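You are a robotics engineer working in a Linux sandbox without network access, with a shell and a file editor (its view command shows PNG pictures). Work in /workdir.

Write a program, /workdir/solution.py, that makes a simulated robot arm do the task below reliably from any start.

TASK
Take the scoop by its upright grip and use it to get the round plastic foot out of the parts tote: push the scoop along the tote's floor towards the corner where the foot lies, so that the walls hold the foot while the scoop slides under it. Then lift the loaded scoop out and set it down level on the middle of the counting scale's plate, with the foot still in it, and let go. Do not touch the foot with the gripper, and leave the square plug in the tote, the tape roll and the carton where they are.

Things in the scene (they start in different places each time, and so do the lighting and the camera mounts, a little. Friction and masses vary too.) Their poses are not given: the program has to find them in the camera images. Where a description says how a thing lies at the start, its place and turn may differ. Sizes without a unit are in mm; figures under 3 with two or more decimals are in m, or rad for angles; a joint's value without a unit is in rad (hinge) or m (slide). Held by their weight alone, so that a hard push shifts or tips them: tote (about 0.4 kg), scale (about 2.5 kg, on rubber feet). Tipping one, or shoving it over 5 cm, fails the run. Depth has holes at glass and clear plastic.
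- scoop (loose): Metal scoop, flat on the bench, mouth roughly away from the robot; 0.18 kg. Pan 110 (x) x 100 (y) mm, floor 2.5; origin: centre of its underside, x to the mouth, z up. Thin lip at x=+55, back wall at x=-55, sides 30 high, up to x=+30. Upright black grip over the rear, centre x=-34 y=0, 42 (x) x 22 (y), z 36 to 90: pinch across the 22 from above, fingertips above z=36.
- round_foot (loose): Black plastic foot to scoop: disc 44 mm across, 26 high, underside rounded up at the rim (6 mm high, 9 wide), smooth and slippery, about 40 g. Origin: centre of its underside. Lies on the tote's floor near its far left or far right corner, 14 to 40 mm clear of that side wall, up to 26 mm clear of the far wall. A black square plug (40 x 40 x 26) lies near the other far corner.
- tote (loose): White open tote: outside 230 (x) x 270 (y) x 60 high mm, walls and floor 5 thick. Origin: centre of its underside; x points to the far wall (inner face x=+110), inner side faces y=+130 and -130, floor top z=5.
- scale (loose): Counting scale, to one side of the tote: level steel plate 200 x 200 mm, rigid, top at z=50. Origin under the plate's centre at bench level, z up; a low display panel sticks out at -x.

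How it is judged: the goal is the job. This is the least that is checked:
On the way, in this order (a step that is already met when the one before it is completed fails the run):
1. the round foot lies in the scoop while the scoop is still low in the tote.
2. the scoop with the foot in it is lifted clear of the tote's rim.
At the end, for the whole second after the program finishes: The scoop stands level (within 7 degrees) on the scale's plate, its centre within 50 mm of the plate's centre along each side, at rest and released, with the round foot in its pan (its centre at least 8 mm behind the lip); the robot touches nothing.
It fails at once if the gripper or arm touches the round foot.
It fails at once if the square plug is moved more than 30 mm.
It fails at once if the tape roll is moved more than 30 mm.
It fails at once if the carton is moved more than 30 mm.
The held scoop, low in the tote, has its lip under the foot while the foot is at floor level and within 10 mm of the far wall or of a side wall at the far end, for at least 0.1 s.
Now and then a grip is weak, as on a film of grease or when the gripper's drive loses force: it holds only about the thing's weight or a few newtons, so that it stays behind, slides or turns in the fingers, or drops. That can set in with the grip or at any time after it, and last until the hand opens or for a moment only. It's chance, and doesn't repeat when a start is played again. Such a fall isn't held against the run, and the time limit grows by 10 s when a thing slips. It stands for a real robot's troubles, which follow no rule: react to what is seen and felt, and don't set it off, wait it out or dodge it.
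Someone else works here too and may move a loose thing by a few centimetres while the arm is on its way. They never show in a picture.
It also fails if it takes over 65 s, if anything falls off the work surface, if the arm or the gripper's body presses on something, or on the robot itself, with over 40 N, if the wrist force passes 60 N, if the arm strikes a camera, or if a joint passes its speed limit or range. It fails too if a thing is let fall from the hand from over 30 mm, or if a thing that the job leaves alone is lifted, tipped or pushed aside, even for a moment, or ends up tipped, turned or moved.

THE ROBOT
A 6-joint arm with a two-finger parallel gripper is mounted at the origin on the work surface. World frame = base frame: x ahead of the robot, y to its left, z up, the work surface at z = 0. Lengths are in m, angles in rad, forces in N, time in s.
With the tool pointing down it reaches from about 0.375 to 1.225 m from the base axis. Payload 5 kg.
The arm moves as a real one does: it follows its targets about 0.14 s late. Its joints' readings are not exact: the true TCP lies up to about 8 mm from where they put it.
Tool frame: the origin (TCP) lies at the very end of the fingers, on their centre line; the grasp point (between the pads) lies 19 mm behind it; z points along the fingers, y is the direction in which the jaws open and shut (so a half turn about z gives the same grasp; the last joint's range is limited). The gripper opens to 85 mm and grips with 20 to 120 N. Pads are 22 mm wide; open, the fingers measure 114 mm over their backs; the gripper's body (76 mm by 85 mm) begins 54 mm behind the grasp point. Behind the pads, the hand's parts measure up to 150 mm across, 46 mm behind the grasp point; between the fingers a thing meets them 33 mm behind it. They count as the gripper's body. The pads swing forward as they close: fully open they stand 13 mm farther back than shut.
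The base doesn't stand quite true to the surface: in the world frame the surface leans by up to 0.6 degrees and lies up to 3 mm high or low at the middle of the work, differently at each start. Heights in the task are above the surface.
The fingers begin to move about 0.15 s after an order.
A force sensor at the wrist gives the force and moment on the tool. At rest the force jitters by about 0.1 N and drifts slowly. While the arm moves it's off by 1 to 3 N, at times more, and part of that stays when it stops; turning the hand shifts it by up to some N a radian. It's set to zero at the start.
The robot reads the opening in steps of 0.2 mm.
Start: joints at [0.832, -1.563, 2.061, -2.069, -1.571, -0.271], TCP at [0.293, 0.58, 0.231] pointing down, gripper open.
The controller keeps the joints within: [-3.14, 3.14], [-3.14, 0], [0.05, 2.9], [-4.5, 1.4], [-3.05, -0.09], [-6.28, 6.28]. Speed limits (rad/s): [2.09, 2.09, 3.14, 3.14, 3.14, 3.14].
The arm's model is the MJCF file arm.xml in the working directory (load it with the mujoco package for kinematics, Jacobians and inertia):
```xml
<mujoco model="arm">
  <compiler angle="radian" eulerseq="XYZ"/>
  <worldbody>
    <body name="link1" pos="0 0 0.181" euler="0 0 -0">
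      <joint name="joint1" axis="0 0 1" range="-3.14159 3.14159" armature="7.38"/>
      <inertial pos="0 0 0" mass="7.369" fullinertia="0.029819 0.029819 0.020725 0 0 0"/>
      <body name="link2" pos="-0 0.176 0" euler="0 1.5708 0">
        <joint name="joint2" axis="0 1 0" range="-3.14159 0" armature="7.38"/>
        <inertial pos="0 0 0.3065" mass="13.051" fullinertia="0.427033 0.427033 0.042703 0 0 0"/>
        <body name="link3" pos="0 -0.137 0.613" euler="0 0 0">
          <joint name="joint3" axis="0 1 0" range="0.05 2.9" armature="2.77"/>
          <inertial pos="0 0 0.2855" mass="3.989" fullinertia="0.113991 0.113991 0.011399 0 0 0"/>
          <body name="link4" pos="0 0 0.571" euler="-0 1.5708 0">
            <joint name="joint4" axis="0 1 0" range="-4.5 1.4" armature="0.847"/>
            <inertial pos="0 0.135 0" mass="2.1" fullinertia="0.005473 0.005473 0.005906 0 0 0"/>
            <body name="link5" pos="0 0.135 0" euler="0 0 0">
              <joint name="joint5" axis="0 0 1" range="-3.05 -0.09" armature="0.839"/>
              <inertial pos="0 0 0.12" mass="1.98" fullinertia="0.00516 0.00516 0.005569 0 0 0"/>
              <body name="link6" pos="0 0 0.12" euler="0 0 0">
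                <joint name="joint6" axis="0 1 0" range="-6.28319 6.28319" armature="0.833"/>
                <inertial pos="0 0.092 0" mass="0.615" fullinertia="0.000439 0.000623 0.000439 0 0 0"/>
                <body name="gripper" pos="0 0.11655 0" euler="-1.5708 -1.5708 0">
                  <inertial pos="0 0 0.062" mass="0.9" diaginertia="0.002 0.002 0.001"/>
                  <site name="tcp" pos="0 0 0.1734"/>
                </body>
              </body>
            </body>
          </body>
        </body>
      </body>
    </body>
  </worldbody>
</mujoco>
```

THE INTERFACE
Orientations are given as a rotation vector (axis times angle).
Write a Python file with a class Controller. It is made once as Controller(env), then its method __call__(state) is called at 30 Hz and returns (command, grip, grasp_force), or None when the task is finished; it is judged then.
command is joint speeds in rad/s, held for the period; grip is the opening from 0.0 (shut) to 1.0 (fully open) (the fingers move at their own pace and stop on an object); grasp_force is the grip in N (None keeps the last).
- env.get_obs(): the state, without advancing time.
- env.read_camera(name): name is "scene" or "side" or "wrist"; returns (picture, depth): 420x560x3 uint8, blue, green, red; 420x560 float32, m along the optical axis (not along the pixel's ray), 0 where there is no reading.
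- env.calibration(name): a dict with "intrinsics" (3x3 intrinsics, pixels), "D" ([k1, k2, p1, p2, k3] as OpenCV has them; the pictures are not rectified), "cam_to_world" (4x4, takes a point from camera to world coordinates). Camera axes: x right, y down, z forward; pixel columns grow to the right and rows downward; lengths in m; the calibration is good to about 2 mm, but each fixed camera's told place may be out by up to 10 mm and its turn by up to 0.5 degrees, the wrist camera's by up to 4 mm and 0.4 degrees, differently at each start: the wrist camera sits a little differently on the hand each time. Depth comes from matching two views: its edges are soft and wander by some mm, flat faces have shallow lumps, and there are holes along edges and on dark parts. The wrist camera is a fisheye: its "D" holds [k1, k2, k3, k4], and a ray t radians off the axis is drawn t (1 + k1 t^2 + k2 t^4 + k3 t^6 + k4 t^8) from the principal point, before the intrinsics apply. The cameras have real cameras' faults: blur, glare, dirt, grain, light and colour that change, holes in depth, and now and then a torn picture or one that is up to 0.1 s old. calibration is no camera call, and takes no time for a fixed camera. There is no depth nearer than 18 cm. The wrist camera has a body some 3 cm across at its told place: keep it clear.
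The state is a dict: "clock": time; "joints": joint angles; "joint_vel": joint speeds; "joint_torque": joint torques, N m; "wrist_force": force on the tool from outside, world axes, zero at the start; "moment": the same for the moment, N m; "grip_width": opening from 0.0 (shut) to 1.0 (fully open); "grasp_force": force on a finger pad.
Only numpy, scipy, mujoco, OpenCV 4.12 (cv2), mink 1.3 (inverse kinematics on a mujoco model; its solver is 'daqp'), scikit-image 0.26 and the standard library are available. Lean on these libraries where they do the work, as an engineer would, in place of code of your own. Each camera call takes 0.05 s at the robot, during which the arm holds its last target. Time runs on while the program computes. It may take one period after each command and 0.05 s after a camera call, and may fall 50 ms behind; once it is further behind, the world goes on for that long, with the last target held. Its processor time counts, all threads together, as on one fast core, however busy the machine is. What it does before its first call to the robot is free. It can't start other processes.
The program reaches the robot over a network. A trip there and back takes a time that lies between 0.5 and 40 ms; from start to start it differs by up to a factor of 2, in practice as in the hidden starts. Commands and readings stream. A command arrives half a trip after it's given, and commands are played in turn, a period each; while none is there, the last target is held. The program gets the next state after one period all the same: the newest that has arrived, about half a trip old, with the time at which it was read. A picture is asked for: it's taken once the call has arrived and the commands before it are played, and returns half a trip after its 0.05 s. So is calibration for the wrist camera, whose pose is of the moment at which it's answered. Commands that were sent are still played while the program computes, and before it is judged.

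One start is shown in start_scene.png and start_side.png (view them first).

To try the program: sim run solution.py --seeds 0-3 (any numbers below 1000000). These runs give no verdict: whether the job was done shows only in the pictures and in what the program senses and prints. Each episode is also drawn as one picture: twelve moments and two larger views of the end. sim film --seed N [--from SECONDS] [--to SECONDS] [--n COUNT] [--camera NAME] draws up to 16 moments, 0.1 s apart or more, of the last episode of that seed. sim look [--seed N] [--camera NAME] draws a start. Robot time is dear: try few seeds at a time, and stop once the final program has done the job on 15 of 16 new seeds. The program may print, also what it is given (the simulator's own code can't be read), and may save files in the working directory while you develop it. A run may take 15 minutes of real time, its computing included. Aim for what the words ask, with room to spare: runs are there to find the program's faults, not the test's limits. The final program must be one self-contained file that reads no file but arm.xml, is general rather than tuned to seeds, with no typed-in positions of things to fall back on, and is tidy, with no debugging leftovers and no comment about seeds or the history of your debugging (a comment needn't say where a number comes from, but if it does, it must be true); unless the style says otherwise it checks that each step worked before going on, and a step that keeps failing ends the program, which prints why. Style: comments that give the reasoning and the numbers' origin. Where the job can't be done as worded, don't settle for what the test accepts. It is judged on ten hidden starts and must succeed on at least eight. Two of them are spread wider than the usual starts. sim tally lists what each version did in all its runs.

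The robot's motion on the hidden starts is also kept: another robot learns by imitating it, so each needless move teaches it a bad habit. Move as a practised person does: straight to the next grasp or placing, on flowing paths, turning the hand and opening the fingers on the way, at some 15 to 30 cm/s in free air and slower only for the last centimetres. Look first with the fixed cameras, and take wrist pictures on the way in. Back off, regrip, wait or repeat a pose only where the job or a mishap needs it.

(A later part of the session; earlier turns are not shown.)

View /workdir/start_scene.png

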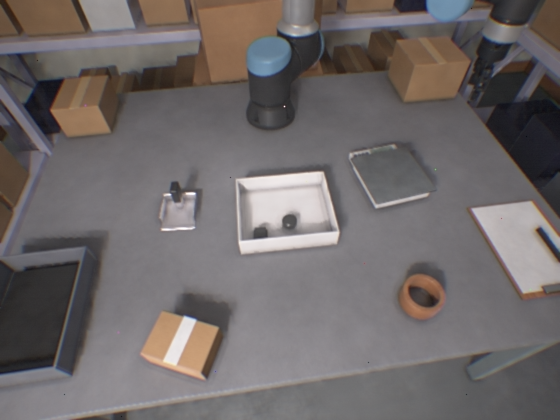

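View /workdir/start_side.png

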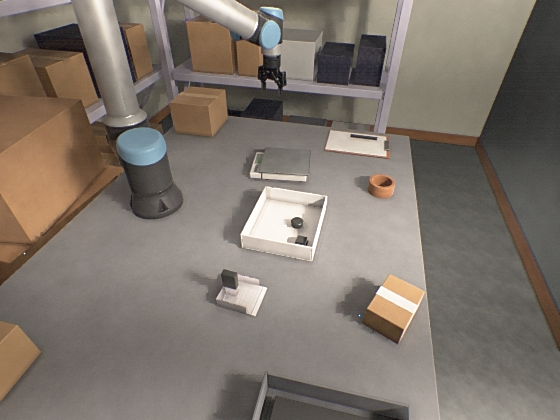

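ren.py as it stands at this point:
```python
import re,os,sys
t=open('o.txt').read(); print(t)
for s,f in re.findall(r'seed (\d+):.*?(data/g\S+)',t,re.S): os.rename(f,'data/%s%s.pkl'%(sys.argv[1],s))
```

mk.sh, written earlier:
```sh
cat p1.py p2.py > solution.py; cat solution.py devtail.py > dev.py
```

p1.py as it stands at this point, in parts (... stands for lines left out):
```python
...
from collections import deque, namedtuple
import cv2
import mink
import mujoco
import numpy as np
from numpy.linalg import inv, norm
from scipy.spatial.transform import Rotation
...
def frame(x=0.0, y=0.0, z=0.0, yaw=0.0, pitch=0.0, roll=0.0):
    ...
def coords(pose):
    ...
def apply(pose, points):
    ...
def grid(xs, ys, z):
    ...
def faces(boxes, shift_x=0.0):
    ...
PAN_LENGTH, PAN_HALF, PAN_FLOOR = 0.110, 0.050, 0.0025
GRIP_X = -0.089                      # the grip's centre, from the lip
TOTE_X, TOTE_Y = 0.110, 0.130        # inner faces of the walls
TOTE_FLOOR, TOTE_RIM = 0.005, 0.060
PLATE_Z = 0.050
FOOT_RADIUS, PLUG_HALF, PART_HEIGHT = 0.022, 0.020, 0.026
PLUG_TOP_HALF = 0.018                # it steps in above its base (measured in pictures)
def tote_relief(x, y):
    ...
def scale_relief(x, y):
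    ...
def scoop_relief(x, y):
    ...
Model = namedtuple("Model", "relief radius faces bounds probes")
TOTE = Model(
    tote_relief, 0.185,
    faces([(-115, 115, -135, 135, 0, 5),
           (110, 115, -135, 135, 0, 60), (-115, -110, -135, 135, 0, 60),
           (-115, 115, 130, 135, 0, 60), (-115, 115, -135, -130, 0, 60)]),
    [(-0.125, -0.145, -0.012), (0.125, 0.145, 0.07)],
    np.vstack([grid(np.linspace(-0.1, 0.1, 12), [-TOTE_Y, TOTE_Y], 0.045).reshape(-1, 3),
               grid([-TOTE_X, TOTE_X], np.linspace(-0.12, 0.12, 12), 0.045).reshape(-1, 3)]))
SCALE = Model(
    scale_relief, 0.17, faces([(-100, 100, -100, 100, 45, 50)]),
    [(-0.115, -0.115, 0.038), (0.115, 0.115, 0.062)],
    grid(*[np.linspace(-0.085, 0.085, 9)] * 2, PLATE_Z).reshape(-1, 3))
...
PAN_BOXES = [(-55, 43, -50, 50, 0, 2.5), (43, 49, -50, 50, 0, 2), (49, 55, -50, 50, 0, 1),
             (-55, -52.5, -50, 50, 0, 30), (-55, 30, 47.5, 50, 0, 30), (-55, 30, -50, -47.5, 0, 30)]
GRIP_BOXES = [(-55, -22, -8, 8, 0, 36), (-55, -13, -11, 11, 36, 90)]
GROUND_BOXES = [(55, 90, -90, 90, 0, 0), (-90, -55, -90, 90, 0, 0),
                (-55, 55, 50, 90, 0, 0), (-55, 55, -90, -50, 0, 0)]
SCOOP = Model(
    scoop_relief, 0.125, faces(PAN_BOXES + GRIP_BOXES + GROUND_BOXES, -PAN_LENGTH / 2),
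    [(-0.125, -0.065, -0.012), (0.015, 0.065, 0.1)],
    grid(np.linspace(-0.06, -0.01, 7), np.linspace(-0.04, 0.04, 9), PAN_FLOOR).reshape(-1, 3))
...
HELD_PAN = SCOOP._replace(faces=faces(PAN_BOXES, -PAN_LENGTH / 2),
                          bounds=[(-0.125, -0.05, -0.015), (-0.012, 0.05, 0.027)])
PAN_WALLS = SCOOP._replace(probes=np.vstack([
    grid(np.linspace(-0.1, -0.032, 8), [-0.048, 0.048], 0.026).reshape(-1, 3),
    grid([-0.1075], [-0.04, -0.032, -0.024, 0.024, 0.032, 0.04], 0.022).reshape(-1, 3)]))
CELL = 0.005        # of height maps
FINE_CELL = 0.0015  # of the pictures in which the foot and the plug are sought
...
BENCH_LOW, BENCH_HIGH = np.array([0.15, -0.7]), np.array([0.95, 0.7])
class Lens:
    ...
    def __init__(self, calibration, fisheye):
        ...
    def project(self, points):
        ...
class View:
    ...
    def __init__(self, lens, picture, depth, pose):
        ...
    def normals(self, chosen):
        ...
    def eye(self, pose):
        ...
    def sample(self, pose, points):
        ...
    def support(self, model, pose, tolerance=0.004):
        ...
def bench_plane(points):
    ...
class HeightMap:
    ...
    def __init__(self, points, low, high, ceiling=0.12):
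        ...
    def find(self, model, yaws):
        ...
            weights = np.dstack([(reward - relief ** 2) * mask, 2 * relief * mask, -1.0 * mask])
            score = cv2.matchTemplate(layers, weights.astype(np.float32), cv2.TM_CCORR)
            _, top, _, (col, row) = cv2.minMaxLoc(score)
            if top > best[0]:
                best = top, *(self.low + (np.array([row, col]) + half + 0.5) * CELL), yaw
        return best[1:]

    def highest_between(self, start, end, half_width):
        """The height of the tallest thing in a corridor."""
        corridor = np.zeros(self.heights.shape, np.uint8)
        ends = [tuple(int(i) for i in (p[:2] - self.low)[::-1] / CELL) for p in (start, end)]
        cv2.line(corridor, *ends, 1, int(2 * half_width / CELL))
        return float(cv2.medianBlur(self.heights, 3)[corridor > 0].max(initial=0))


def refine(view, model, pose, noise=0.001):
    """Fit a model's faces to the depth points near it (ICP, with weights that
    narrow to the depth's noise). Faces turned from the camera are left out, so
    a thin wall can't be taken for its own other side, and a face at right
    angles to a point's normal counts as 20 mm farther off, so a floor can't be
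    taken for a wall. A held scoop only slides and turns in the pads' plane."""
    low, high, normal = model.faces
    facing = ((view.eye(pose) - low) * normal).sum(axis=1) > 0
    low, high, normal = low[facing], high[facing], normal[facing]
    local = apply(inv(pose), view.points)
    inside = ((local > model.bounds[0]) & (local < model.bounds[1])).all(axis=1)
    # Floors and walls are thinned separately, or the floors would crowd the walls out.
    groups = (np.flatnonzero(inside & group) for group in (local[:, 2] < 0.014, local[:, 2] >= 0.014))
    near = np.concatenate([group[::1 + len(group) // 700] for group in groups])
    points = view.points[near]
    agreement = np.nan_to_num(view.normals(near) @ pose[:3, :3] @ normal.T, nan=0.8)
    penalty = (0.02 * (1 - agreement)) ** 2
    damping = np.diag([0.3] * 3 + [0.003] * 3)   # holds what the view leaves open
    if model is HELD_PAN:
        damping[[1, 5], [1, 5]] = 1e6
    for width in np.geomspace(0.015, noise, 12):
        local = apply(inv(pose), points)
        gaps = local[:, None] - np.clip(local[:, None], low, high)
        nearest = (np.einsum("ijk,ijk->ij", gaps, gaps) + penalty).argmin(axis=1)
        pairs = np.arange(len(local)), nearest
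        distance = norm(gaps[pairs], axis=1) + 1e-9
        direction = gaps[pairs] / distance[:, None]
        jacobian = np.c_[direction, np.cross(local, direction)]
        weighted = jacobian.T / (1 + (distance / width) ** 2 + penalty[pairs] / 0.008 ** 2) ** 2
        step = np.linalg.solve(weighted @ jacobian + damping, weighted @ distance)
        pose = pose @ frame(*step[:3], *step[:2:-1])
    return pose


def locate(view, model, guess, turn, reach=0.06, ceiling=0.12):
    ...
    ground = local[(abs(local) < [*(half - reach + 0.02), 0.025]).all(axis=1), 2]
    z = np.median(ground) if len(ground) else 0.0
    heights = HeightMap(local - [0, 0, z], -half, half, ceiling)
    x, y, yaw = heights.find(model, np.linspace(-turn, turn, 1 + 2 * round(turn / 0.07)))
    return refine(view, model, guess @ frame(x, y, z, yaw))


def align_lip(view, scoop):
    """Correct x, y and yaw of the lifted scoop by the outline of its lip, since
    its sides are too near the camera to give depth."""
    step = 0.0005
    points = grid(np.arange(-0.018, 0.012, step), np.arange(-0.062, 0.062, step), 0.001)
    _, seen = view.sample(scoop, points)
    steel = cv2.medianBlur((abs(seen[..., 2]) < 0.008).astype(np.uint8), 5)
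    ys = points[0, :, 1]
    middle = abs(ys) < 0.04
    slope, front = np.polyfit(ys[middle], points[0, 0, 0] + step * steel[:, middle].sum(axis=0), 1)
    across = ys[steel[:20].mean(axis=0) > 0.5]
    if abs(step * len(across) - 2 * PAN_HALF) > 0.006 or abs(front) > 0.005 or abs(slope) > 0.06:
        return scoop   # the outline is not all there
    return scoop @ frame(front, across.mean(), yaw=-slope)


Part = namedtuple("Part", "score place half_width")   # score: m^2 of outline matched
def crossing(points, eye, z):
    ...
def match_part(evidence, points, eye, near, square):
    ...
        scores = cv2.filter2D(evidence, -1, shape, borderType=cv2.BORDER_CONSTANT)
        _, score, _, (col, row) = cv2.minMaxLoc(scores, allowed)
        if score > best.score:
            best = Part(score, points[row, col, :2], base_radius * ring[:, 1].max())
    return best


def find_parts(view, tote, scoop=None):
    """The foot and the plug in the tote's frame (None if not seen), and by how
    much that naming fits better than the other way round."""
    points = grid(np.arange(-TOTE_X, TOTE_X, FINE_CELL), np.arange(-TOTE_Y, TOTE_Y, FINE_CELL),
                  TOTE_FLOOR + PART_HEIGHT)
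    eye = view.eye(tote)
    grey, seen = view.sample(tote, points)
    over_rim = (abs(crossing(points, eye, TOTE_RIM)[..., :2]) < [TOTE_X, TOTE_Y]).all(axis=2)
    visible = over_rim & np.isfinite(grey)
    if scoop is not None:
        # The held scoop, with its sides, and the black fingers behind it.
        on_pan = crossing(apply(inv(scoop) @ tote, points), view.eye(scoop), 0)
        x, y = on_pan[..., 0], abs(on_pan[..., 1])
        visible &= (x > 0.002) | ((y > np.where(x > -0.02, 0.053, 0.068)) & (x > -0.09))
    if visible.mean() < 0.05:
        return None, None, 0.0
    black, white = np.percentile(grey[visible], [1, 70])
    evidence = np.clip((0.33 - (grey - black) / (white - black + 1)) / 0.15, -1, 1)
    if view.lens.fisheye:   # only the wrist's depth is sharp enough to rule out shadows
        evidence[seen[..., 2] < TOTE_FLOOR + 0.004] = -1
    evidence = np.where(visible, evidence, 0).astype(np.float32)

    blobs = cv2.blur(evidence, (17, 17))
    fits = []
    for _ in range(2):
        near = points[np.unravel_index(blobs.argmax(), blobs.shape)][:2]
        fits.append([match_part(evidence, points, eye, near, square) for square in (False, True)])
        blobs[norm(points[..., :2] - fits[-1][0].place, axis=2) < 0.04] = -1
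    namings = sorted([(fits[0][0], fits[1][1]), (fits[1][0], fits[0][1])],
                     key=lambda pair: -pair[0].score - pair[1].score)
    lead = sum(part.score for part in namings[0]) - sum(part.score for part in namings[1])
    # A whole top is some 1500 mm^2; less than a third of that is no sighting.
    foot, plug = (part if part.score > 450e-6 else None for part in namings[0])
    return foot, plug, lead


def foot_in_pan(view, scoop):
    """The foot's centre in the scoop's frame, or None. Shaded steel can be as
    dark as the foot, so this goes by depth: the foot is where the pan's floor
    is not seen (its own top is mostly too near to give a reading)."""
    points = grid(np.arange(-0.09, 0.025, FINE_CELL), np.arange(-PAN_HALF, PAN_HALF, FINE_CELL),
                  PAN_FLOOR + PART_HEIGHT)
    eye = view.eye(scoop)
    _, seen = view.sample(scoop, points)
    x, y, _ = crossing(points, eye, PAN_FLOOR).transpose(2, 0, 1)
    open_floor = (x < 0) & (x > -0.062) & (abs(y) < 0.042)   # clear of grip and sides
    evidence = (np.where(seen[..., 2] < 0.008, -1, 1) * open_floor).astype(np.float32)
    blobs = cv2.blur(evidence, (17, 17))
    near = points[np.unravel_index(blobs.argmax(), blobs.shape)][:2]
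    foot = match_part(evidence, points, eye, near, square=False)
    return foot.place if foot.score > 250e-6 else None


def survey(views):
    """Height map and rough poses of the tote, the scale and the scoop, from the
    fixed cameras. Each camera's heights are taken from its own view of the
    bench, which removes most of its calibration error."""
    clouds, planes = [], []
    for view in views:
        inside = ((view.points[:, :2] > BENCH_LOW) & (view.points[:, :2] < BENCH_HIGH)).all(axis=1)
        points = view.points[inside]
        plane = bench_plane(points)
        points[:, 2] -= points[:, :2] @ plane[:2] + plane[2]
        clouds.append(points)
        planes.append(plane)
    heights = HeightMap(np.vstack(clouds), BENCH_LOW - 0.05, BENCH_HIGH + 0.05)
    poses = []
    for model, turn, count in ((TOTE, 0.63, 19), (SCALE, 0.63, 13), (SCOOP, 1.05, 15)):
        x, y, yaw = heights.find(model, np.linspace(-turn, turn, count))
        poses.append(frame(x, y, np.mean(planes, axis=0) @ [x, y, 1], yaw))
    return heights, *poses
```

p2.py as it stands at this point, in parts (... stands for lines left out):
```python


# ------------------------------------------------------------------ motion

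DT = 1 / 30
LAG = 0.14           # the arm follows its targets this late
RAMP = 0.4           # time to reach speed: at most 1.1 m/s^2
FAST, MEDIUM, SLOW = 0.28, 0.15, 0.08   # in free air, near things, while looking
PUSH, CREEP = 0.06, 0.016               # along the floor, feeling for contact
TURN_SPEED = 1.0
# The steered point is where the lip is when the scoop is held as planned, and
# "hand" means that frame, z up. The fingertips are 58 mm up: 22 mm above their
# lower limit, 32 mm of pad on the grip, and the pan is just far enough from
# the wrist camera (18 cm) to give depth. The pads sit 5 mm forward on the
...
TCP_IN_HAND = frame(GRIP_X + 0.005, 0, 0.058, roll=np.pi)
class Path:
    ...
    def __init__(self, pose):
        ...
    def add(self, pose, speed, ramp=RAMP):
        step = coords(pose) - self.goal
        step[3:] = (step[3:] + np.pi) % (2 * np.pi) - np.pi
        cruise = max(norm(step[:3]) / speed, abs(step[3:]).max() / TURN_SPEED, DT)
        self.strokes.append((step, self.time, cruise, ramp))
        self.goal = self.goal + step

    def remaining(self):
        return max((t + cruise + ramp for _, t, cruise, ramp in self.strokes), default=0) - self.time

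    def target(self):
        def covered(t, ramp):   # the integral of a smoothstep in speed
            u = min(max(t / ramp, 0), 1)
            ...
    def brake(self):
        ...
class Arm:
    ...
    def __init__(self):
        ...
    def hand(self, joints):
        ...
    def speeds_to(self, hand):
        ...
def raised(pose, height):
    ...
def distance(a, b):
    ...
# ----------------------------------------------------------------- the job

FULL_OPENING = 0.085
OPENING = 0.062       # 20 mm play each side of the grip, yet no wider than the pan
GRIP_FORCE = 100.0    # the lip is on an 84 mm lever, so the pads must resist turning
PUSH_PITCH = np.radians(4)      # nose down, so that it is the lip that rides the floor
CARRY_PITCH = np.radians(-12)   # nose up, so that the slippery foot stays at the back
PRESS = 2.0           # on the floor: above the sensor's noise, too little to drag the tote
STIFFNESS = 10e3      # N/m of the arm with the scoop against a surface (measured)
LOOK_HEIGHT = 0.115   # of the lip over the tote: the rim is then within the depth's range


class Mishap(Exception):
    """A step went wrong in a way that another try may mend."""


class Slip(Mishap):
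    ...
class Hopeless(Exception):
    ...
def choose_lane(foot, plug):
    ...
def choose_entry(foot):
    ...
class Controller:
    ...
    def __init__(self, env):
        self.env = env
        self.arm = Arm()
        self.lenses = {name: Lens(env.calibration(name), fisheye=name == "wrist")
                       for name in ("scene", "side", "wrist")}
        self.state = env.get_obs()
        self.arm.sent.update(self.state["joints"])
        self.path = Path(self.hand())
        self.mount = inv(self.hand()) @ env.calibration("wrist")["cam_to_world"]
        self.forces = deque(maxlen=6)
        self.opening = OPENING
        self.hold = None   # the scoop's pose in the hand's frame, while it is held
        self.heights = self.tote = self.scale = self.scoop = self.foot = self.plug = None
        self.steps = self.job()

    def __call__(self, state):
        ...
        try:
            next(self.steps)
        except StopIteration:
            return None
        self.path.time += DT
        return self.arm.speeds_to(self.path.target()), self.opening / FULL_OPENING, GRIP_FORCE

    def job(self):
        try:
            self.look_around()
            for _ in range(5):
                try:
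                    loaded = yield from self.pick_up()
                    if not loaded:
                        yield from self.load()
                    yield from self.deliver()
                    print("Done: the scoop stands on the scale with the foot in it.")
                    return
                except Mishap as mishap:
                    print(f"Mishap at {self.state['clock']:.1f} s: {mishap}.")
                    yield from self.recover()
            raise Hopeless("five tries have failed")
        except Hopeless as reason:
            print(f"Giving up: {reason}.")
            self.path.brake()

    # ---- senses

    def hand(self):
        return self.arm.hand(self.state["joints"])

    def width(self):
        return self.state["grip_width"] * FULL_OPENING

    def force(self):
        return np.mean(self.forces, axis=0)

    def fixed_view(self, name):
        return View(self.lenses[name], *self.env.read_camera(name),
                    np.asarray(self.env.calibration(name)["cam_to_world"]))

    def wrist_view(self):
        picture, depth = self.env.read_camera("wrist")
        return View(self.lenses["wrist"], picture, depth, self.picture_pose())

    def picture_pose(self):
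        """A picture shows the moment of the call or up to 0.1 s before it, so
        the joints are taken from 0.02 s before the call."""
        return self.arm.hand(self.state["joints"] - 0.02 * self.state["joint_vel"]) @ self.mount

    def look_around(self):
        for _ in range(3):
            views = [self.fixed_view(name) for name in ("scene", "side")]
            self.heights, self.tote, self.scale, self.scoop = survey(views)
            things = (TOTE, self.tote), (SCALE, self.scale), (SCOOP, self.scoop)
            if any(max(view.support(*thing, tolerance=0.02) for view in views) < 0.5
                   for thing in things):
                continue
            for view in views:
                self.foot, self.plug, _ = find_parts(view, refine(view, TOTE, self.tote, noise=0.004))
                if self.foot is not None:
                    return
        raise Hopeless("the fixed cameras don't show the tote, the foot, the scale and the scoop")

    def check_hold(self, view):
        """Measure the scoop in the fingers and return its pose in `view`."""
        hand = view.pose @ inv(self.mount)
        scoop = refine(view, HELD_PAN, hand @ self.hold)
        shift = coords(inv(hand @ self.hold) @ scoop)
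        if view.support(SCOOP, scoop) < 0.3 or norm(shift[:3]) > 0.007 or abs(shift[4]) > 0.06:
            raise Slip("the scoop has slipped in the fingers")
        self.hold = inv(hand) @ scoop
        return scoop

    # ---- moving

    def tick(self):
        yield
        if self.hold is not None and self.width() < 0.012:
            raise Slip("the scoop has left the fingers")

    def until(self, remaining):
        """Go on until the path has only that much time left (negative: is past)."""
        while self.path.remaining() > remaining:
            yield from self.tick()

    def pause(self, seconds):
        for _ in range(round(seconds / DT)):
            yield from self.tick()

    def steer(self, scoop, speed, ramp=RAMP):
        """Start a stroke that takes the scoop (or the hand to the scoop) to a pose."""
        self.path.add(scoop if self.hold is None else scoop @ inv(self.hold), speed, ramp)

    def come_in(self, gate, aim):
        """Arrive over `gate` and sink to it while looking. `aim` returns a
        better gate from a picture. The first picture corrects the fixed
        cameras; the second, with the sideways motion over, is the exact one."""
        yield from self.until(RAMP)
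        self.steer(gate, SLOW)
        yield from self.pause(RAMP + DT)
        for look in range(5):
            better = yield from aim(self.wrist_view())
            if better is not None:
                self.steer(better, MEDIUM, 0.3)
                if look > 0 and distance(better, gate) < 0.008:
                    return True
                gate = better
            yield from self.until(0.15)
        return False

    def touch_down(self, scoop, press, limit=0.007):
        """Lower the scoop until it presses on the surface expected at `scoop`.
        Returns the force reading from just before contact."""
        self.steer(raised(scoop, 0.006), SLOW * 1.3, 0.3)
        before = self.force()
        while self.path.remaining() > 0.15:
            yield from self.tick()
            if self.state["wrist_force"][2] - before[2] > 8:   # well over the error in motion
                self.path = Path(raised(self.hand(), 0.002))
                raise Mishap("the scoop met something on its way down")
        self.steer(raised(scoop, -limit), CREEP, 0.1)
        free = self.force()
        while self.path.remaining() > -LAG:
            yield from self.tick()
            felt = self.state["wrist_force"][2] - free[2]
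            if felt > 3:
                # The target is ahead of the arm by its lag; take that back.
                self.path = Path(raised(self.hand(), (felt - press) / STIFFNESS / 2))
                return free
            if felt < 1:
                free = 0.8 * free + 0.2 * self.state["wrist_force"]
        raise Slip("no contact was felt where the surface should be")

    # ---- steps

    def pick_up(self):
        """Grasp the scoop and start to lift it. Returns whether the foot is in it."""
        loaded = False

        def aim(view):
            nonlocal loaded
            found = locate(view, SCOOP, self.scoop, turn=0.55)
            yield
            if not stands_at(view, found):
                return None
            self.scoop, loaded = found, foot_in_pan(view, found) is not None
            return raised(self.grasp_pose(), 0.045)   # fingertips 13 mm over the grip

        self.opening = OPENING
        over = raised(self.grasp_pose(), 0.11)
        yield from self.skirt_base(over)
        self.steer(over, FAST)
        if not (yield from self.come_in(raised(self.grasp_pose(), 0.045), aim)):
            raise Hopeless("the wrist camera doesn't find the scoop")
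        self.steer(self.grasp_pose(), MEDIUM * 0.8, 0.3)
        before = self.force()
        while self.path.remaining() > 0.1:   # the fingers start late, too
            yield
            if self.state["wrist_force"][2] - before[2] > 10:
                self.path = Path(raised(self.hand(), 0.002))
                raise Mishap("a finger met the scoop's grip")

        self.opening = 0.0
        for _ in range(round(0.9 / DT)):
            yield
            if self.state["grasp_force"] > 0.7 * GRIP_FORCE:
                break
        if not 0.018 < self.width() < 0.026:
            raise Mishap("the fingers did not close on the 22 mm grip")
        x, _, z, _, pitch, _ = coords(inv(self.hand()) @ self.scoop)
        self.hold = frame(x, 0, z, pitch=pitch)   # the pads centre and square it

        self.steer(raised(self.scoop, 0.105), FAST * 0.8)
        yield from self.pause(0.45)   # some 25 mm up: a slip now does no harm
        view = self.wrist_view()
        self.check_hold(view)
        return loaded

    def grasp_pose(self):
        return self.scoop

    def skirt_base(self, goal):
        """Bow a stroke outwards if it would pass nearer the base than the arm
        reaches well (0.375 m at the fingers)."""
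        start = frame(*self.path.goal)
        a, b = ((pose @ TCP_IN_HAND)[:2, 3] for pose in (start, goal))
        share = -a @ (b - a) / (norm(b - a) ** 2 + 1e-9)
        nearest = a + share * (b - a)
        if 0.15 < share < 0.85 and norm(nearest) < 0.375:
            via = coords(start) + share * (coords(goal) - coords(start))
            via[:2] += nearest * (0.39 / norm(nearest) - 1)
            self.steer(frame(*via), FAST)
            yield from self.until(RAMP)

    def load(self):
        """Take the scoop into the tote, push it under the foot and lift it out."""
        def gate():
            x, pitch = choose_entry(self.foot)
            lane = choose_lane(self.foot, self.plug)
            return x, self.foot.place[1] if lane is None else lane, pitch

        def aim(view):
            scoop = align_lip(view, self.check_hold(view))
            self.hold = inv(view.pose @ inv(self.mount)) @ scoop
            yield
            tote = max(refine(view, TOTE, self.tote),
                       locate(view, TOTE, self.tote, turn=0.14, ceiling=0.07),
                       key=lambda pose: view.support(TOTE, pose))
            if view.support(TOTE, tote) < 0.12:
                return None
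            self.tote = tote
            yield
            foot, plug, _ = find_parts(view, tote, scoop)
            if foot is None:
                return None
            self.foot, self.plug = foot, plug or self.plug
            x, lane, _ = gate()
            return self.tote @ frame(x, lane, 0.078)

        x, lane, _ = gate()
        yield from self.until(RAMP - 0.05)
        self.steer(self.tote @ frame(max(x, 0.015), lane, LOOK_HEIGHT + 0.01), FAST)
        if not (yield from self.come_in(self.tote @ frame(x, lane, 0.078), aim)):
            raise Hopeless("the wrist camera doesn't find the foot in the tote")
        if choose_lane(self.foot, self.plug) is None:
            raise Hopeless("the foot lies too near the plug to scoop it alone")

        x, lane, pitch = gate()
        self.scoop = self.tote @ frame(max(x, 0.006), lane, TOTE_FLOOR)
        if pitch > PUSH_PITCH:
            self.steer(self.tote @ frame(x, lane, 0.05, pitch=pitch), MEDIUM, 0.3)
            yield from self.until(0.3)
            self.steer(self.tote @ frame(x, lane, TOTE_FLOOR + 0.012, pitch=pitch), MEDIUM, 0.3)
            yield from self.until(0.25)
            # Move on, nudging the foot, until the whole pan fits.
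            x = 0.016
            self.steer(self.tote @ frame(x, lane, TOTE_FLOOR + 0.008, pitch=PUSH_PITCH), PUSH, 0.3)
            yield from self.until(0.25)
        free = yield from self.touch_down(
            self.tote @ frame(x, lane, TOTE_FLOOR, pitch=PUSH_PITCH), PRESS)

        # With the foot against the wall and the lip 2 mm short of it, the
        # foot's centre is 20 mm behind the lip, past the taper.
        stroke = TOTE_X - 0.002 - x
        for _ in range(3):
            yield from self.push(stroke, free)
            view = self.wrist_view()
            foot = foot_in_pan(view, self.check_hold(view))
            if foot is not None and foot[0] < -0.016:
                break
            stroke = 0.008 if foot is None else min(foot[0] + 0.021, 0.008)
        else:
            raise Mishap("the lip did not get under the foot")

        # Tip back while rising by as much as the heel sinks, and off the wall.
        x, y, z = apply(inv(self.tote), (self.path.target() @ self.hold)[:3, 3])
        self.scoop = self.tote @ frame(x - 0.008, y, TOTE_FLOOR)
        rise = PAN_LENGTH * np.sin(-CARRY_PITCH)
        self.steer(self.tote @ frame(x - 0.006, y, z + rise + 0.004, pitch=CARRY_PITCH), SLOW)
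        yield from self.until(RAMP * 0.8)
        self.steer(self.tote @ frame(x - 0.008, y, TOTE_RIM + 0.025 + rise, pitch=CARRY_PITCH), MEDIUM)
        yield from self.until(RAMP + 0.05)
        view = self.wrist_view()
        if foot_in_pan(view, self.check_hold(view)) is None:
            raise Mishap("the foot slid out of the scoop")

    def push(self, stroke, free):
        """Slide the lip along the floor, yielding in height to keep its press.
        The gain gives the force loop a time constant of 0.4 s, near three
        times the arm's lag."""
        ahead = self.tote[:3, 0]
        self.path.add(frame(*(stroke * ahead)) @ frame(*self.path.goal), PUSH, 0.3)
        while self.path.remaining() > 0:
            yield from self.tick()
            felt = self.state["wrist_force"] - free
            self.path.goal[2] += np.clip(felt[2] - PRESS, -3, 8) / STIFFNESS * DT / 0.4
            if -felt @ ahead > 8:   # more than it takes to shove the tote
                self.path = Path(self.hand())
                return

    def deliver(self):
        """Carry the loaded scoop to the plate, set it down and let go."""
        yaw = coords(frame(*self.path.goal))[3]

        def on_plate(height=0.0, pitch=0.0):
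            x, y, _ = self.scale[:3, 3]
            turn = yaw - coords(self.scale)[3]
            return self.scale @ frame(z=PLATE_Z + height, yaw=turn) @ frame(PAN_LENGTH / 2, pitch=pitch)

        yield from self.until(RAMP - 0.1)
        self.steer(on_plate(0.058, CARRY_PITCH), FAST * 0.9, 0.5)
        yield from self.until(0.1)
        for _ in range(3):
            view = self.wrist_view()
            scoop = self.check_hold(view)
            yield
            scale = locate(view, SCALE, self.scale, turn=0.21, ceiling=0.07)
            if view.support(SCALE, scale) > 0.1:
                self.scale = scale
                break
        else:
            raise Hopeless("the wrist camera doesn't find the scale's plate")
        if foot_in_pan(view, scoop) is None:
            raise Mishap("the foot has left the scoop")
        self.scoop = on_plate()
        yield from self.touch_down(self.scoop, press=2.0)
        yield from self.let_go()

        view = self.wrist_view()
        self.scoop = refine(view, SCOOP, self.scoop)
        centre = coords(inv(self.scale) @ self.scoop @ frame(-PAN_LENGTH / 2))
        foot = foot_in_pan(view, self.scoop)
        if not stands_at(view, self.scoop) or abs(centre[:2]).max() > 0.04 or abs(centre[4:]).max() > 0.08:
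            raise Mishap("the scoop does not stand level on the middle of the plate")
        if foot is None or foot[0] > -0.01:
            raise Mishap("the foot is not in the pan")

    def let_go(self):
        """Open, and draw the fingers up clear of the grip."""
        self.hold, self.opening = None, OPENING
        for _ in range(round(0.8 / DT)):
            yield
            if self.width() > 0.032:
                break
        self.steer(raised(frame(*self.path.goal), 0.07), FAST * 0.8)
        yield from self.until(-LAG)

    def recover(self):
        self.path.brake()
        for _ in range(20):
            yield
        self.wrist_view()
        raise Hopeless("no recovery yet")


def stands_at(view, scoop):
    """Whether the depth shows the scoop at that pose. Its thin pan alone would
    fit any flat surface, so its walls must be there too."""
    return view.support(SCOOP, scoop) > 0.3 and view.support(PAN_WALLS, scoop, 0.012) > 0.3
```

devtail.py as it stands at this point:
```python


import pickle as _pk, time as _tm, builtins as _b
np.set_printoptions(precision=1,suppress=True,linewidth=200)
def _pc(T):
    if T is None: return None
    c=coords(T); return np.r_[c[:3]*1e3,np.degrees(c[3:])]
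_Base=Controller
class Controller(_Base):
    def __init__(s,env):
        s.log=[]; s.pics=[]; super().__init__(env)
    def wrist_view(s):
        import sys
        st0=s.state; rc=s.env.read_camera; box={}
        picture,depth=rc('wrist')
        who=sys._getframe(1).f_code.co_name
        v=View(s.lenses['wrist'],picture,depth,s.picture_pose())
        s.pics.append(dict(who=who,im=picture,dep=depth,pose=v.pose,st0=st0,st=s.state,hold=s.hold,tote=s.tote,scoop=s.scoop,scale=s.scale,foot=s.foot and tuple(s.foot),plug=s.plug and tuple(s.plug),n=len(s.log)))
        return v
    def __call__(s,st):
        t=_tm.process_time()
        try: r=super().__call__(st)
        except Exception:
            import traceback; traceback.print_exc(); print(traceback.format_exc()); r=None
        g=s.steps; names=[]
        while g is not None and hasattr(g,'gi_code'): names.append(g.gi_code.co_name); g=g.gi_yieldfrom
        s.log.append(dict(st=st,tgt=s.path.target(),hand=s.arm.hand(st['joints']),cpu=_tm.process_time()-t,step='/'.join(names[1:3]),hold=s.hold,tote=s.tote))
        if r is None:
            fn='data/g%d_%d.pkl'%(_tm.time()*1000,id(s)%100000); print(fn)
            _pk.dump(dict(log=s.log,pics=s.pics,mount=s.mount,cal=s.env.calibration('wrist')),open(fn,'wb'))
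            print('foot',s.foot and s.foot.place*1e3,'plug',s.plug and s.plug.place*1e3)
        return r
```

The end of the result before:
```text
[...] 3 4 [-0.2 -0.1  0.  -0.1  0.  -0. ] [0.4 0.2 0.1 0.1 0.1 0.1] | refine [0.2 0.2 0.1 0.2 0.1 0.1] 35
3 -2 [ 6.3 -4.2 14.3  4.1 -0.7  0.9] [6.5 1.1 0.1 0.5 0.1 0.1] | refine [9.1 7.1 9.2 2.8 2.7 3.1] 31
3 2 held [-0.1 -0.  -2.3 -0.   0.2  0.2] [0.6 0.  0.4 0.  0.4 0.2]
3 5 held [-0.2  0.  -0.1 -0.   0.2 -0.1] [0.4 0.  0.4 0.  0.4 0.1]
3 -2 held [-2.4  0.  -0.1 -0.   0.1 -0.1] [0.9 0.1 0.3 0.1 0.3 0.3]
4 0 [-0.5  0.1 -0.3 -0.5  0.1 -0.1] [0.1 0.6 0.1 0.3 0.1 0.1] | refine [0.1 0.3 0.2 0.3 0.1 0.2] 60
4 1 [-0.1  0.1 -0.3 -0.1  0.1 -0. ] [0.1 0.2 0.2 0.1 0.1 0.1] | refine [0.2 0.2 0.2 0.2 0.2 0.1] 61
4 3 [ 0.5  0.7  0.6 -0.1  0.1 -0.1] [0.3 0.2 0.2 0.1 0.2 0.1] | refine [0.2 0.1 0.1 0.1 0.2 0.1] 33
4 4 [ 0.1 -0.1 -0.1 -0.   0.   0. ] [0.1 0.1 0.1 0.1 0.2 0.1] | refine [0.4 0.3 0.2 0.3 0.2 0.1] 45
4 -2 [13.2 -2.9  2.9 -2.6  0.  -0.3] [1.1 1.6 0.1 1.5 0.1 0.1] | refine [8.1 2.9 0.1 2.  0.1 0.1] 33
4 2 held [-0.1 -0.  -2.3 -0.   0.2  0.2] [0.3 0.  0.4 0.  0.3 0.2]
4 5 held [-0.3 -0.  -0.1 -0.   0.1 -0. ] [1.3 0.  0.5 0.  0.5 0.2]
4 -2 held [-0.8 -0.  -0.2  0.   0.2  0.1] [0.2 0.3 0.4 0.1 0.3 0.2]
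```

```bash
cd /workdir; python - <<'E'
s=open('p1.py').read()
a=s.index('    def highest_between'); b=s.index('def refine(')
s=s[:a]+'''    def stroke(self, start, end, half_width):
        """The cells within `half_width` of a line."""
        mask = np.zeros(self.heights.shape, np.uint8)
        ends = [tuple(int(i) for i in (p[:2] - self.low)[::-1] / CELL) for p in (start, end)]
        return cv2.line(mask, *ends, 1, int(2 * half_width / CELL)) > 0

    def highest_between(self, start, end, half_width):
        smooth = cv2.medianBlur(self.heights, 3)
        return float(smooth[self.stroke(start, end, half_width)].max(initial=0))

    def highest_near(self, points):
        """The greatest height within 25 mm of each point."""
        cells = ((points[:, :2] - self.low) / CELL).astype(int)
        cells = np.clip(cells, 0, np.array(self.heights.shape) - 1)
        return cv2.dilate(self.heights, np.ones((11, 11)))[tuple(cells.T)]


'''+s[b:]
s=s.replace('''def align_lip(''','''def scoop_fit(view, scoop):
    """How well the depth shows the scoop at a pose; 0 if it doesn't. The thin
    pan alone would fit any flat surface, so its walls must be there too."""
    pan, walls = view.support(SCOOP, scoop), view.support(PAN_WALLS, scoop, 0.012)
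    return pan + walls if min(pan, walls) > 0.3 else 0.0


def find_fallen_scoop(view, near, bench):
    """Search for a scoop that may lie tilted, as on the tote's rim. Its grip is
    the highest thing around that was not on the `bench` at first; fits are
    started from there at a range of turns and tilts."""
    points = view.points[norm(view.points[:, :2] - near[:2, 3], axis=1) < 0.25]
    points = points[(points[:, 2] < 0.2) & (points[:, 2] > bench.highest_near(points) + 0.015)]
    if len(points) < 50:
        return None
    peak = points[np.argsort(points[:, 2])[-25]]   # stray readings lie higher
    top = np.median(points[norm(points - peak, axis=1) < 0.03], axis=0)
    tilts = [(0, 0)] + [(size * np.cos(a), size * np.sin(a))
                        for size in (0.3, 0.6) for a in np.arange(4) * np.pi / 2]
    best, best_fit = None, 0.0
    for tilt in tilts:
        for yaw in coords(near)[3] + np.array([0, -0.4, 0.4, -0.8, 0.8]):
            pose = frame(*top, yaw, *tilt) @ frame(-GRIP_X, 0, -0.088)
            pose = refine(view, SCOOP, refine(view, SCOOP, pose))
            fit = scoop_fit(view, pose)
            if fit > best_fit:
                best, best_fit = pose, fit
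        if best_fit > 1.4:
            break
    return best


def align_lip(''')
s=s.replace('''def find_parts(view, tote, scoop=None):
    """The foot and the plug in the tote's frame (None if not seen), and by how
    much that naming fits better than the other way round."""''','''def find_parts(view, tote, scoop=None, known_plug=None):
    """The foot and the plug in the tote's frame; None for one that isn't seen."""''')
s=s.replace("return None, None, 0.0","return None, None")
a=s.index('    namings = sorted'); b=s.index('def foot_in_pan')
s=s[:a]+'''
    def merit(naming):
        # In full view the right naming leads by some 250 mm^2. When the parts
        # are half hidden, a smaller bonus lets the earlier naming stand.
        foot, plug = naming
        stayed = known_plug is not None and norm(plug.place - known_plug.place) < 0.02
        return foot.score + plug.score + 80e-6 * stayed

    naming = max((fits[0][0], fits[1][1]), (fits[1][0], fits[0][1]), key=merit)
    # A whole top is some 1500 mm^2; less than a third of that is no sighting.
    return [part if part.score > 450e-6 else None for part in naming]


'''+s[b:]
s=s.replace('''    return heights, *poses
''','''    centre = apply(poses[-1], [-PAN_LENGTH / 2, 0, 0])
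    heights.heights[heights.stroke(centre, centre, 0.085)] = 0   # the scoop won't stay there
    return heights, *poses
''')
open('p1.py','w').write(s)

s=open('p2.py').read()
s=s[:s.index('    def job(self):')]+'''    def job(self):
        try:
            self.look_around()
            for _ in range(5):
                try:
                    if not (yield from self.grasp()):
                        yield from self.carry_to_tote()
                        yield from self.scoop_foot()
                    yield from self.lift_loaded()
                    yield from self.deliver()
                    print("Done: the scoop stands on the scale with the foot in it.")
                    return
                except Mishap as mishap:
                    print(f"Mishap at {self.state['clock']:.1f} s: {mishap}.")
                    yield from self.recover(mishap)
            raise Hopeless("five tries have failed")
        except Hopeless as reason:
            print(f"Giving up: {reason}.")

    # ---- senses

    def hand(self):
        return self.arm.hand(self.state["joints"])

    def width(self):
        return self.state["grip_width"] * FULL_OPENING

    def force(self):
        return np.mean(self.forces, axis=0)

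    def fixed_view(self, name):
        return View(self.lenses[name], *self.env.read_camera(name),
                    np.asarray(self.env.calibration(name)["cam_to_world"]))

    def wrist_view(self):
        return View(self.lenses["wrist"], *self.env.read_camera("wrist"), self.picture_pose())

    def picture_pose(self):
        """A picture shows the moment of the call or, now and then, up to 0.1 s
        before it; the joints are taken from 0.02 s before."""
        return self.arm.hand(self.state["joints"] - 0.02 * self.state["joint_vel"]) @ self.mount

    def look_around(self):
        for _ in range(3):
            views = [self.fixed_view(name) for name in ("scene", "side")]
            self.bench, self.tote, self.scale, self.scoop = survey(views)
            things = (TOTE, self.tote), (SCALE, self.scale), (SCOOP, self.scoop)
            if any(max(view.support(*thing, tolerance=0.025) for view in views) < 0.4
                   for thing in things):
                continue
            for view in views:
                self.foot, self.plug = find_parts(view, refine(view, TOTE, self.tote, noise=0.004))
                if self.foot is not None:
                    self.rest = self.scoop
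                    return
        raise Hopeless("the fixed cameras don't show the tote, the foot, the scale and the scoop")

    def check_hold(self, in_air=True):
        """Take a picture and measure the scoop in the fingers. Returns the view
        and the scoop's pose in it. One bad picture is not yet a slip."""
        for _ in range(2):
            view = self.wrist_view()
            hand = view.pose @ inv(self.mount)
            scoop = refine(view, HELD_PAN, hand @ self.hold)
            if in_air:
                scoop = align_lip(view, scoop)
            shift = coords(inv(hand @ self.hold) @ scoop)
            if view.support(SCOOP, scoop) > 0.3 and norm(shift[:3]) < 0.009 and abs(shift[4]) < 0.06:
                self.hold = inv(hand) @ scoop
                return view, scoop
        raise Slip("the scoop has slipped in the fingers")

    # ---- moving

    def tick(self):
        yield
        if self.hold is not None and self.width() < 0.012:
            raise Slip("the scoop has left the fingers")

    def until(self, remaining):
        """Go on until the path has only that much time left (negative: is past)."""
        while self.path.remaining() > remaining:
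            yield from self.tick()

    def pause(self, seconds):
        for _ in range(round(seconds / DT)):
            yield from self.tick()

    def steer(self, scoop, speed, ramp=RAMP):
        """Start a stroke that takes the scoop (or the hand to the scoop) to a pose."""
        self.path.add(scoop if self.hold is None else scoop @ inv(self.hold), speed, ramp)

    def until_clear(self, remaining, what):
        """Like until(), but stop if something pushes up with well over the force
        sensor's error in motion."""
        before = self.force()
        while self.path.remaining() > remaining:
            yield from self.tick()
            if self.state["wrist_force"][2] - before[2] > 8:
                self.path = Path(raised(self.hand(), 0.002))
                raise Mishap(f"{what} met something on the way down")

    def skirt_base(self, goal):
        """Bow a stroke outwards if it would pass nearer the base than the arm
        reaches well (0.375 m at the fingers)."""
        a, b = ((pose @ TCP_IN_HAND)[:2, 3] for pose in (self.path.end(), goal))
        share = -a @ (b - a) / (norm(b - a) ** 2 + 1e-9)
        nearest = a + share * (b - a)
        if 0.15 < share < 0.85 and norm(nearest) < 0.375:
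            via = self.path.goal + share * (coords(goal) - self.path.goal)
            via[:2] += nearest * (0.39 / norm(nearest) - 1)
            self.steer(frame(*via), FAST)
            yield from self.until(RAMP)

    def headroom(self, start, end):
        """The height above the bench at which the scoop's underside passes
        25 mm over the tote and whatever else stands along the way."""
        ends = (apply(pose, [-PAN_LENGTH / 2, 0, 0]) for pose in (start, end))
        return max(self.bench.highest_between(*ends, half_width=0.085), TOTE_RIM) + 0.025

    def come_in(self, gate, aim):
        """Turn down from the present stroke and sink to `gate` while looking.
        `aim` gives a better gate from a new picture, or None. The first picture
        corrects the fixed cameras; the next, once the sideways motion is over,
        is the exact one. Returns whether two pictures agreed."""
        yield from self.until(RAMP)
        self.steer(gate, SLOW)
        yield from self.pause(RAMP + DT)
        sightings = misses = 0
        while sightings < 5 and misses < 3:
            better = yield from aim()
            if better is None:
                misses += 1
            else:
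                sightings += 1
                self.steer(better, MEDIUM, 0.3)
                if sightings > 1 and distance(better, gate) < 0.01:
                    return True
                gate = better
            yield from self.until(0.4)
            while self.path.remaining() > -LAG and norm(
                    (self.hand()[:3, 3] - self.path.goal[:3])[:2]) > 0.002:
                yield from self.tick()
        return False

    def touch_down(self, scoop, beyond=0.008):
        """Lower the scoop until it presses lightly on the surface expected at
        `scoop`. Returns the force reading from just before contact."""
        # The last 7 mm are crept: a stale picture can misjudge height by about 5.
        self.steer(raised(scoop, 0.007), MEDIUM * 0.8, 0.3)
        yield from self.until_clear(0.15, "the scoop")
        self.steer(raised(scoop, -beyond), CREEP, 0.1)
        free = self.force()
        while self.path.remaining() > -LAG:
            yield from self.tick()
            felt = self.state["wrist_force"][2] - free[2]
            if felt > 3:
                # The target has run ahead of the arm by its lag: take that back.
                self.path = Path(raised(self.hand(), (felt - PRESS) / STIFFNESS / 2))
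                return free
            if felt < 1:
                free = 0.8 * free + 0.2 * self.state["wrist_force"]
        raise Slip("no contact was felt where the surface should be")

    def push(self, stroke, free):
        """Slide the lip along the tote's floor, yielding in height to keep its
        press. The force loop's time constant, 0.4 s, is three times the arm's lag."""
        ahead = self.tote[:3, 0]
        self.path.add(frame(*(stroke * ahead)) @ self.path.end(), PUSH, 0.3)
        while self.path.remaining() > 0.05:
            yield from self.tick()
            felt = self.state["wrist_force"] - free
            self.path.goal[2] += np.clip(felt[2] - PRESS, -3, 8) / STIFFNESS * DT / 0.4
            if -felt @ ahead > 8:   # twice the tote's weight: something is jammed
                self.path = Path(self.hand())
                return

    def let_go(self):
        """Open, and draw the fingers up clear of the grip."""
        self.hold, self.opening = None, OPENING
        for _ in range(round(0.8 / DT)):
            yield
            if self.width() > 0.032:
                break
        self.steer(self.path.end() @ frame(z=0.07), CARRY)
        yield from self.until(0)

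    # ---- the steps

    def grasp(self):
        """Close the fingers on the grip. Returns whether the foot is in the pan."""
        loaded = False
        above = frame(z=0.045)   # fingertips 13 mm over the grip

        def aim():
            nonlocal loaded
            view = self.wrist_view()
            found = locate(view, SCOOP, self.scoop, turn=0.55)
            yield
            if not scoop_fit(view, found):
                found = refine(view, SCOOP, self.scoop)
            if not scoop_fit(view, found):
                return None
            self.scoop, loaded = found, foot_in_pan(view, found) is not None
            return found @ above

        over = self.scoop @ frame(z=0.11)
        yield from self.skirt_base(over)
        self.steer(over, FAST)
        if not (yield from self.come_in(self.scoop @ above, aim)):
            raise Mishap("the scoop is not where it was seen")
        self.steer(self.scoop, MEDIUM * 0.8, 0.3)
        yield from self.until_clear(0.1, "a finger")   # the fingers start late, too

        self.opening = 0.0
        for _ in range(round(0.9 / DT)):
            yield
            if self.state["grasp_force"] > 0.7 * GRIP_FORCE:
                break
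        if not 0.018 < self.width() < 0.026:
            raise Mishap("the fingers did not close on the 22 mm grip")
        x, _, z, _, pitch, _ = coords(inv(self.hand()) @ self.scoop)
        self.hold = frame(x, 0, z, pitch=pitch)   # the pads centre and square it
        if abs(coords(self.scoop)[4:]).max() < 0.06:
            self.rest = self.scoop
        return loaded

    def carry_to_tote(self):
        """Lift the empty scoop and bring it down to the tote's rim behind the foot."""
        def gate(back=0.0):
            lane = choose_lane(self.foot, self.plug)
            return self.tote @ frame(choose_entry(self.foot)[0] - back,
                                     self.foot.place[1] if lane is None else lane, TOTE_RIM + 0.018)

        def aim():
            view, scoop = self.check_hold()
            yield from self.tick()
            tote = locate(view, TOTE, self.tote, turn=0.14, ceiling=0.07)
            if view.support(TOTE, tote) < 0.15:
                tote = refine(view, TOTE, self.tote)
            if view.support(TOTE, tote) < 0.15:
                return None
            self.tote = tote
            yield from self.tick()
            foot, plug = find_parts(view, tote, scoop, self.plug)
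            if foot is None:
                return None
            if plug is not None and (plug.score > 900e-6 or self.plug is None
                                     or norm(plug.place - self.plug.place) > 0.03):
                self.plug = plug   # a glimpse doesn't replace a full view
            self.foot = foot
            return gate()

        x, y, z, yaw, _, _ = coords(self.scoop)
        height = self.tote[2, 3] + self.headroom(self.scoop, gate()) + 0.015
        self.steer(frame(x, y, max(height, z + 0.05), yaw), CARRY)
        yield from self.pause(0.4)   # some 20 mm up: a slip found now does no harm
        self.check_hold()
        yield from self.until(RAMP - 0.05)
        # The camera sees only some 70 mm past the lip. If the foot isn't there,
        # it may have been moved under the scoop, or farther on.
        for back in (0.0, 0.045, -0.045):
            self.steer(raised(gate(back), 0.045), FAST)
            if (yield from self.come_in(gate(back), aim)):
                return
        raise Hopeless("the wrist camera doesn't find the foot in the tote")

    def scoop_foot(self):
        """Set the lip on the tote's floor and push it under the foot at the far wall."""
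        lane = choose_lane(self.foot, self.plug)
        if lane is None:
            raise Hopeless("the foot lies too near the plug to be scooped alone")
        x, pitch = choose_entry(self.foot)
        if pitch > PUSH_PITCH:
            self.steer(self.tote @ frame(x, lane, 0.05, pitch=pitch), MEDIUM, 0.3)
            yield from self.until_clear(0.3, "the scoop")
            self.steer(self.tote @ frame(x, lane, TOTE_FLOOR + 0.014, pitch=pitch), MEDIUM, 0.3)
            yield from self.until_clear(0.25, "the scoop")
            x = 0.018   # flatten out while moving on, nudging the foot ahead
            self.steer(self.tote @ frame(x, lane, TOTE_FLOOR + 0.01, pitch=PUSH_PITCH), PUSH, 0.3)
            yield from self.until_clear(0.25, "the scoop")
        self.rest = self.tote @ frame(x, lane, TOTE_FLOOR)
        free = yield from self.touch_down(self.rest @ frame(pitch=PUSH_PITCH))

        # With the foot against the wall and the lip 2 mm short of it, the
        # foot's centre is 20 mm behind the lip, past the taper.
        stroke = TOTE_X - 0.002 - x
        self.rest = self.tote @ frame(TOTE_X - 0.01, lane, TOTE_FLOOR)
        for _ in range(3):
            yield from self.push(stroke, free)
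            foot = foot_in_pan(*self.check_hold(in_air=False))
            if foot is not None and foot[0] < -0.015:
                return
            stroke = 0.006 if foot is None else min(foot[0] + 0.02, 0.006)
        raise Mishap("the lip did not get under the foot")

    def lift_loaded(self):
        """Tip the scoop back, the lip rising by as much as the heel would sink,
        draw it off the wall and lift it clear."""
        scoop = self.path.end() @ self.hold
        x, y, z, yaw, _, _ = coords(scoop @ frame(-0.006))
        self.steer(frame(x, y, z + HEEL_DROP + 0.005, yaw, CARRY_PITCH), SLOW)
        yield from self.until(RAMP * 0.8)
        height = self.tote[2, 3] + self.headroom(scoop, self.on_plate()) + HEEL_DROP
        self.steer(frame(x, y, max(height, z + 0.05), yaw, CARRY_PITCH), MEDIUM)
        yield from self.until(RAMP + 0.1)
        if foot_in_pan(*self.check_hold()) is None:
            raise Mishap("the foot slid out of the scoop")
        yield from self.until(RAMP - 0.1)

    def on_plate(self):
        """The scoop's pose on the middle of the plate, turned as it is now."""
        turn = self.path.goal[3] - coords(self.scale)[3]
        return self.scale @ frame(z=PLATE_Z, yaw=turn) @ frame(PAN_LENGTH / 2)

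    def deliver(self):
        """Carry the loaded scoop to the plate, set it down, let go and check."""
        over = self.on_plate() @ frame(pitch=CARRY_PITCH)
        over[2, 3] = self.path.goal[2]
        self.steer(over, CARRY, 0.5)
        yield from self.until(0.25)
        self.rest = self.on_plate()
        for _ in range(3):
            view, scoop = self.check_hold()
            yield from self.tick()
            scale = locate(view, SCALE, self.scale, turn=0.21, ceiling=0.07)
            if view.support(SCALE, scale) > 0.1:
                self.scale = scale
                break
            yield from self.until(-LAG)
        else:
            raise Hopeless("the wrist camera doesn't find the scale's plate")
        if foot_in_pan(view, scoop) is None:
            raise Mishap("the foot has left the scoop")
        self.scoop = self.rest = self.on_plate()
        yield from self.touch_down(self.scoop)
        yield from self.let_go()

        for _ in range(2):
            view = self.wrist_view()
            scoop = refine(view, SCOOP, self.scoop)
            centre = coords(inv(self.scale) @ scoop @ frame(-PAN_LENGTH / 2))
            foot = foot_in_pan(view, scoop)
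            placed = abs(centre[:2]).max() < 0.04 and abs(centre[4:]).max() < 0.08
            if scoop_fit(view, scoop) and placed and foot is not None and foot[0] < -0.01:
                return
            yield from self.until(-LAG)
        raise Mishap("the scoop doesn't stand on the middle of the plate with the foot in it")

    # ---- mishaps

    def recover(self, mishap):
        """Get the scoop standing free and find it again, ready for a new grasp.
        A grip that has slipped once can't be trusted until it is taken anew."""
        self.path.brake()
        if self.hold is not None:
            try:
                yield from self.set_down()
            except Mishap as further:
                print(f"While setting the scoop down: {further}.")
                self.path.brake()
                self.scoop = self.hand()
        if self.opening < OPENING:
            yield from self.let_go()
        for _ in range(3):
            # High enough for depth on the grip's top even if the scoop lies on the rim.
            x, y, _, yaw, _, _ = self.path.goal
            self.steer(frame(x, y, self.tote[2, 3] + 0.16, yaw), CARRY)
            yield from self.until(-LAG)
            found = find_fallen_scoop(self.wrist_view(), self.scoop, self.bench)
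            if found is not None:
                self.scoop = found
                return
        raise Hopeless("the scoop is lost, or lies so that its grip can't be taken from above")

    def set_down(self):
        """Put the scoop down level at its last resting place, however it now
        sits in the fingers."""
        yield from self.tick()
        for _ in range(2):
            view = self.wrist_view()
            hand = view.pose @ inv(self.mount)
            pads = TCP_IN_HAND @ frame(z=-0.016, roll=np.pi)
            fits = [refine(view, HELD_PAN, hand @ pads @ frame(z=-sunk, pitch=turn) @ inv(pads))
                    for turn in (0, 0.2, 0.4, 0.6) for sunk in (0, 0.015)]
            scoop = max(fits, key=lambda pose: view.support(SCOOP, pose))
            if view.support(SCOOP, scoop) > 0.2:
                self.hold = inv(hand) @ scoop
            self.scoop = self.rest
            if norm((scoop[:3, 3] - self.rest[:3, 3])[:2]) > 0.06:
                self.steer(raised(self.rest, 0.125), CARRY)
                yield from self.until(RAMP)
            else:
                break
        yield from self.touch_down(self.rest)
'''
s=s.replace('''    def remaining(self):''','''    def end(self):
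        return frame(*self.goal)

    def remaining(self):''')
s=s.replace("FAST, MEDIUM, SLOW = 0.28, 0.15, 0.08   # in free air, near things, while looking","FAST, CARRY = 0.28, 0.24                # in free air; lifting, or with the foot aboard\nMEDIUM, SLOW = 0.15, 0.08               # near things; while looking")
s=s.replace("LOOK_HEIGHT = 0.115   # of the lip over the tote: the rim is then within the depth's range\n","")
s=s.replace("PRESS = 2.0 ","HEEL_DROP = PAN_LENGTH * np.sin(-CARRY_PITCH)   # of the heel below the lip, when carrying\nPRESS = 2.0 ")
s=s.replace("        self.heights = self.tote = self.scale = self.scoop = self.foot = self.plug = None\n","        self.rest = None   # where it could be put down after a mishap\n        self.bench = self.tote = self.scale = self.scoop = self.foot = self.plug = None\n")
s=s.replace("self.recover(mishap)","self.recover()").replace("def recover(self, mishap)","def recover(self)")
open('p2.py','w').write(s)
s=open('devtail.py').read()
s=s.replace("who=sys._getframe(1).f_code.co_name","who=sys._getframe(1).f_code.co_name\n        if who=='check_hold': who='ch:'+sys._getframe(2).f_code.co_name")
open('devtail.py','w').write(s)
E
sh mk.sh; sed -i 's/print(t)/print("\\n".join(l for l in t.splitlines() if "data\/g" not in l and "drawn" not in l and "printed" not in l).replace("(forces smoothed over 0.04 s; joint_speed as a share of its limit)",""))/' ren.py; sim run dev.py --seeds 9-16 > o.txt; python ren.py r
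```

```text
seed 9: ran (16.33 s, 0.23 s of it while the program computed)
  peaks : {'wrist_N': 16.23, 'joint_speed': 0.42}; upsets: ['scoop was moved 22 mm at 1.8 s']
    Done: the scoop stands on the scale with the foot in it.
    foot [35.5 69.5] plug [ 65.5 -80.5]
seed 10: ran (20.84 s, 0.29 s of it while the program computed)
  peaks : {'wrist_N': 16.33, 'joint_speed': 0.31}
    Mishap at 4.3 s: the scoop has slipped in the fingers.
    While setting the scoop down: the scoop has left the fingers.
    Done: the scoop stands on the scale with the foot in it.
    foot [ 56.5 -31. ] plug [73. 71.]
seed 11: ran (16.59 s, 0.12 s of it while the program computed)
  peaks : {'wrist_N': 15.63, 'joint_speed': 0.29}
    Done: the scoop stands on the scale with the foot in it.
    foot [32.5 26. ] plug [ 86.5 -76. ]
seed 12: ran (16.87 s, 0.22 s of it while the program computed)
  peaks : {'wrist_N': 13.06, 'joint_speed': 0.34}
    Done: the scoop stands on the scale with the foot in it.
    foot [ 53.5 -40. ] plug [70.  72.5]
seed 13: ran (16.97 s, 0.22 s of it while the program computed)
  peaks : {'wrist_N': 13.55, 'joint_speed': 0.29}; upsets: ['scoop was moved 32 mm at 1.5 s']
    Done: the scoop stands on the scale with the foot in it.
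    foot [ 35.5 -34. ] plug [67. 92.]
seed 14: ran (17.84 s, 0.14 s of it while the program computed)
  peaks : {'wrist_N': 11.7, 'joint_speed': 0.33}
    Done: the scoop stands on the scale with the foot in it.
    foot [34.  36.5] plug [ 77.5 -82. ]
seed 15: ran (16.22 s, 0.23 s of it while the program computed)
  peaks : {'wrist_N': 17.19, 'joint_speed': 0.29}
    Done: the scoop stands on the scale with the foot in it.
    foot [71.5 21.5] plug [ 73. -70.]
seed 16: ran (16.58 s, 0.28 s of it while the program computed)
  peaks : {'wrist_N': 14.77, 'joint_speed': 0.28}; upsets: ['scoop was moved 20 mm at 1.4 s']
    Done: the scoop stands on the scale with the foot in it.
    foot [ 61. -10.] plug [76.  69.5]
8 run
```

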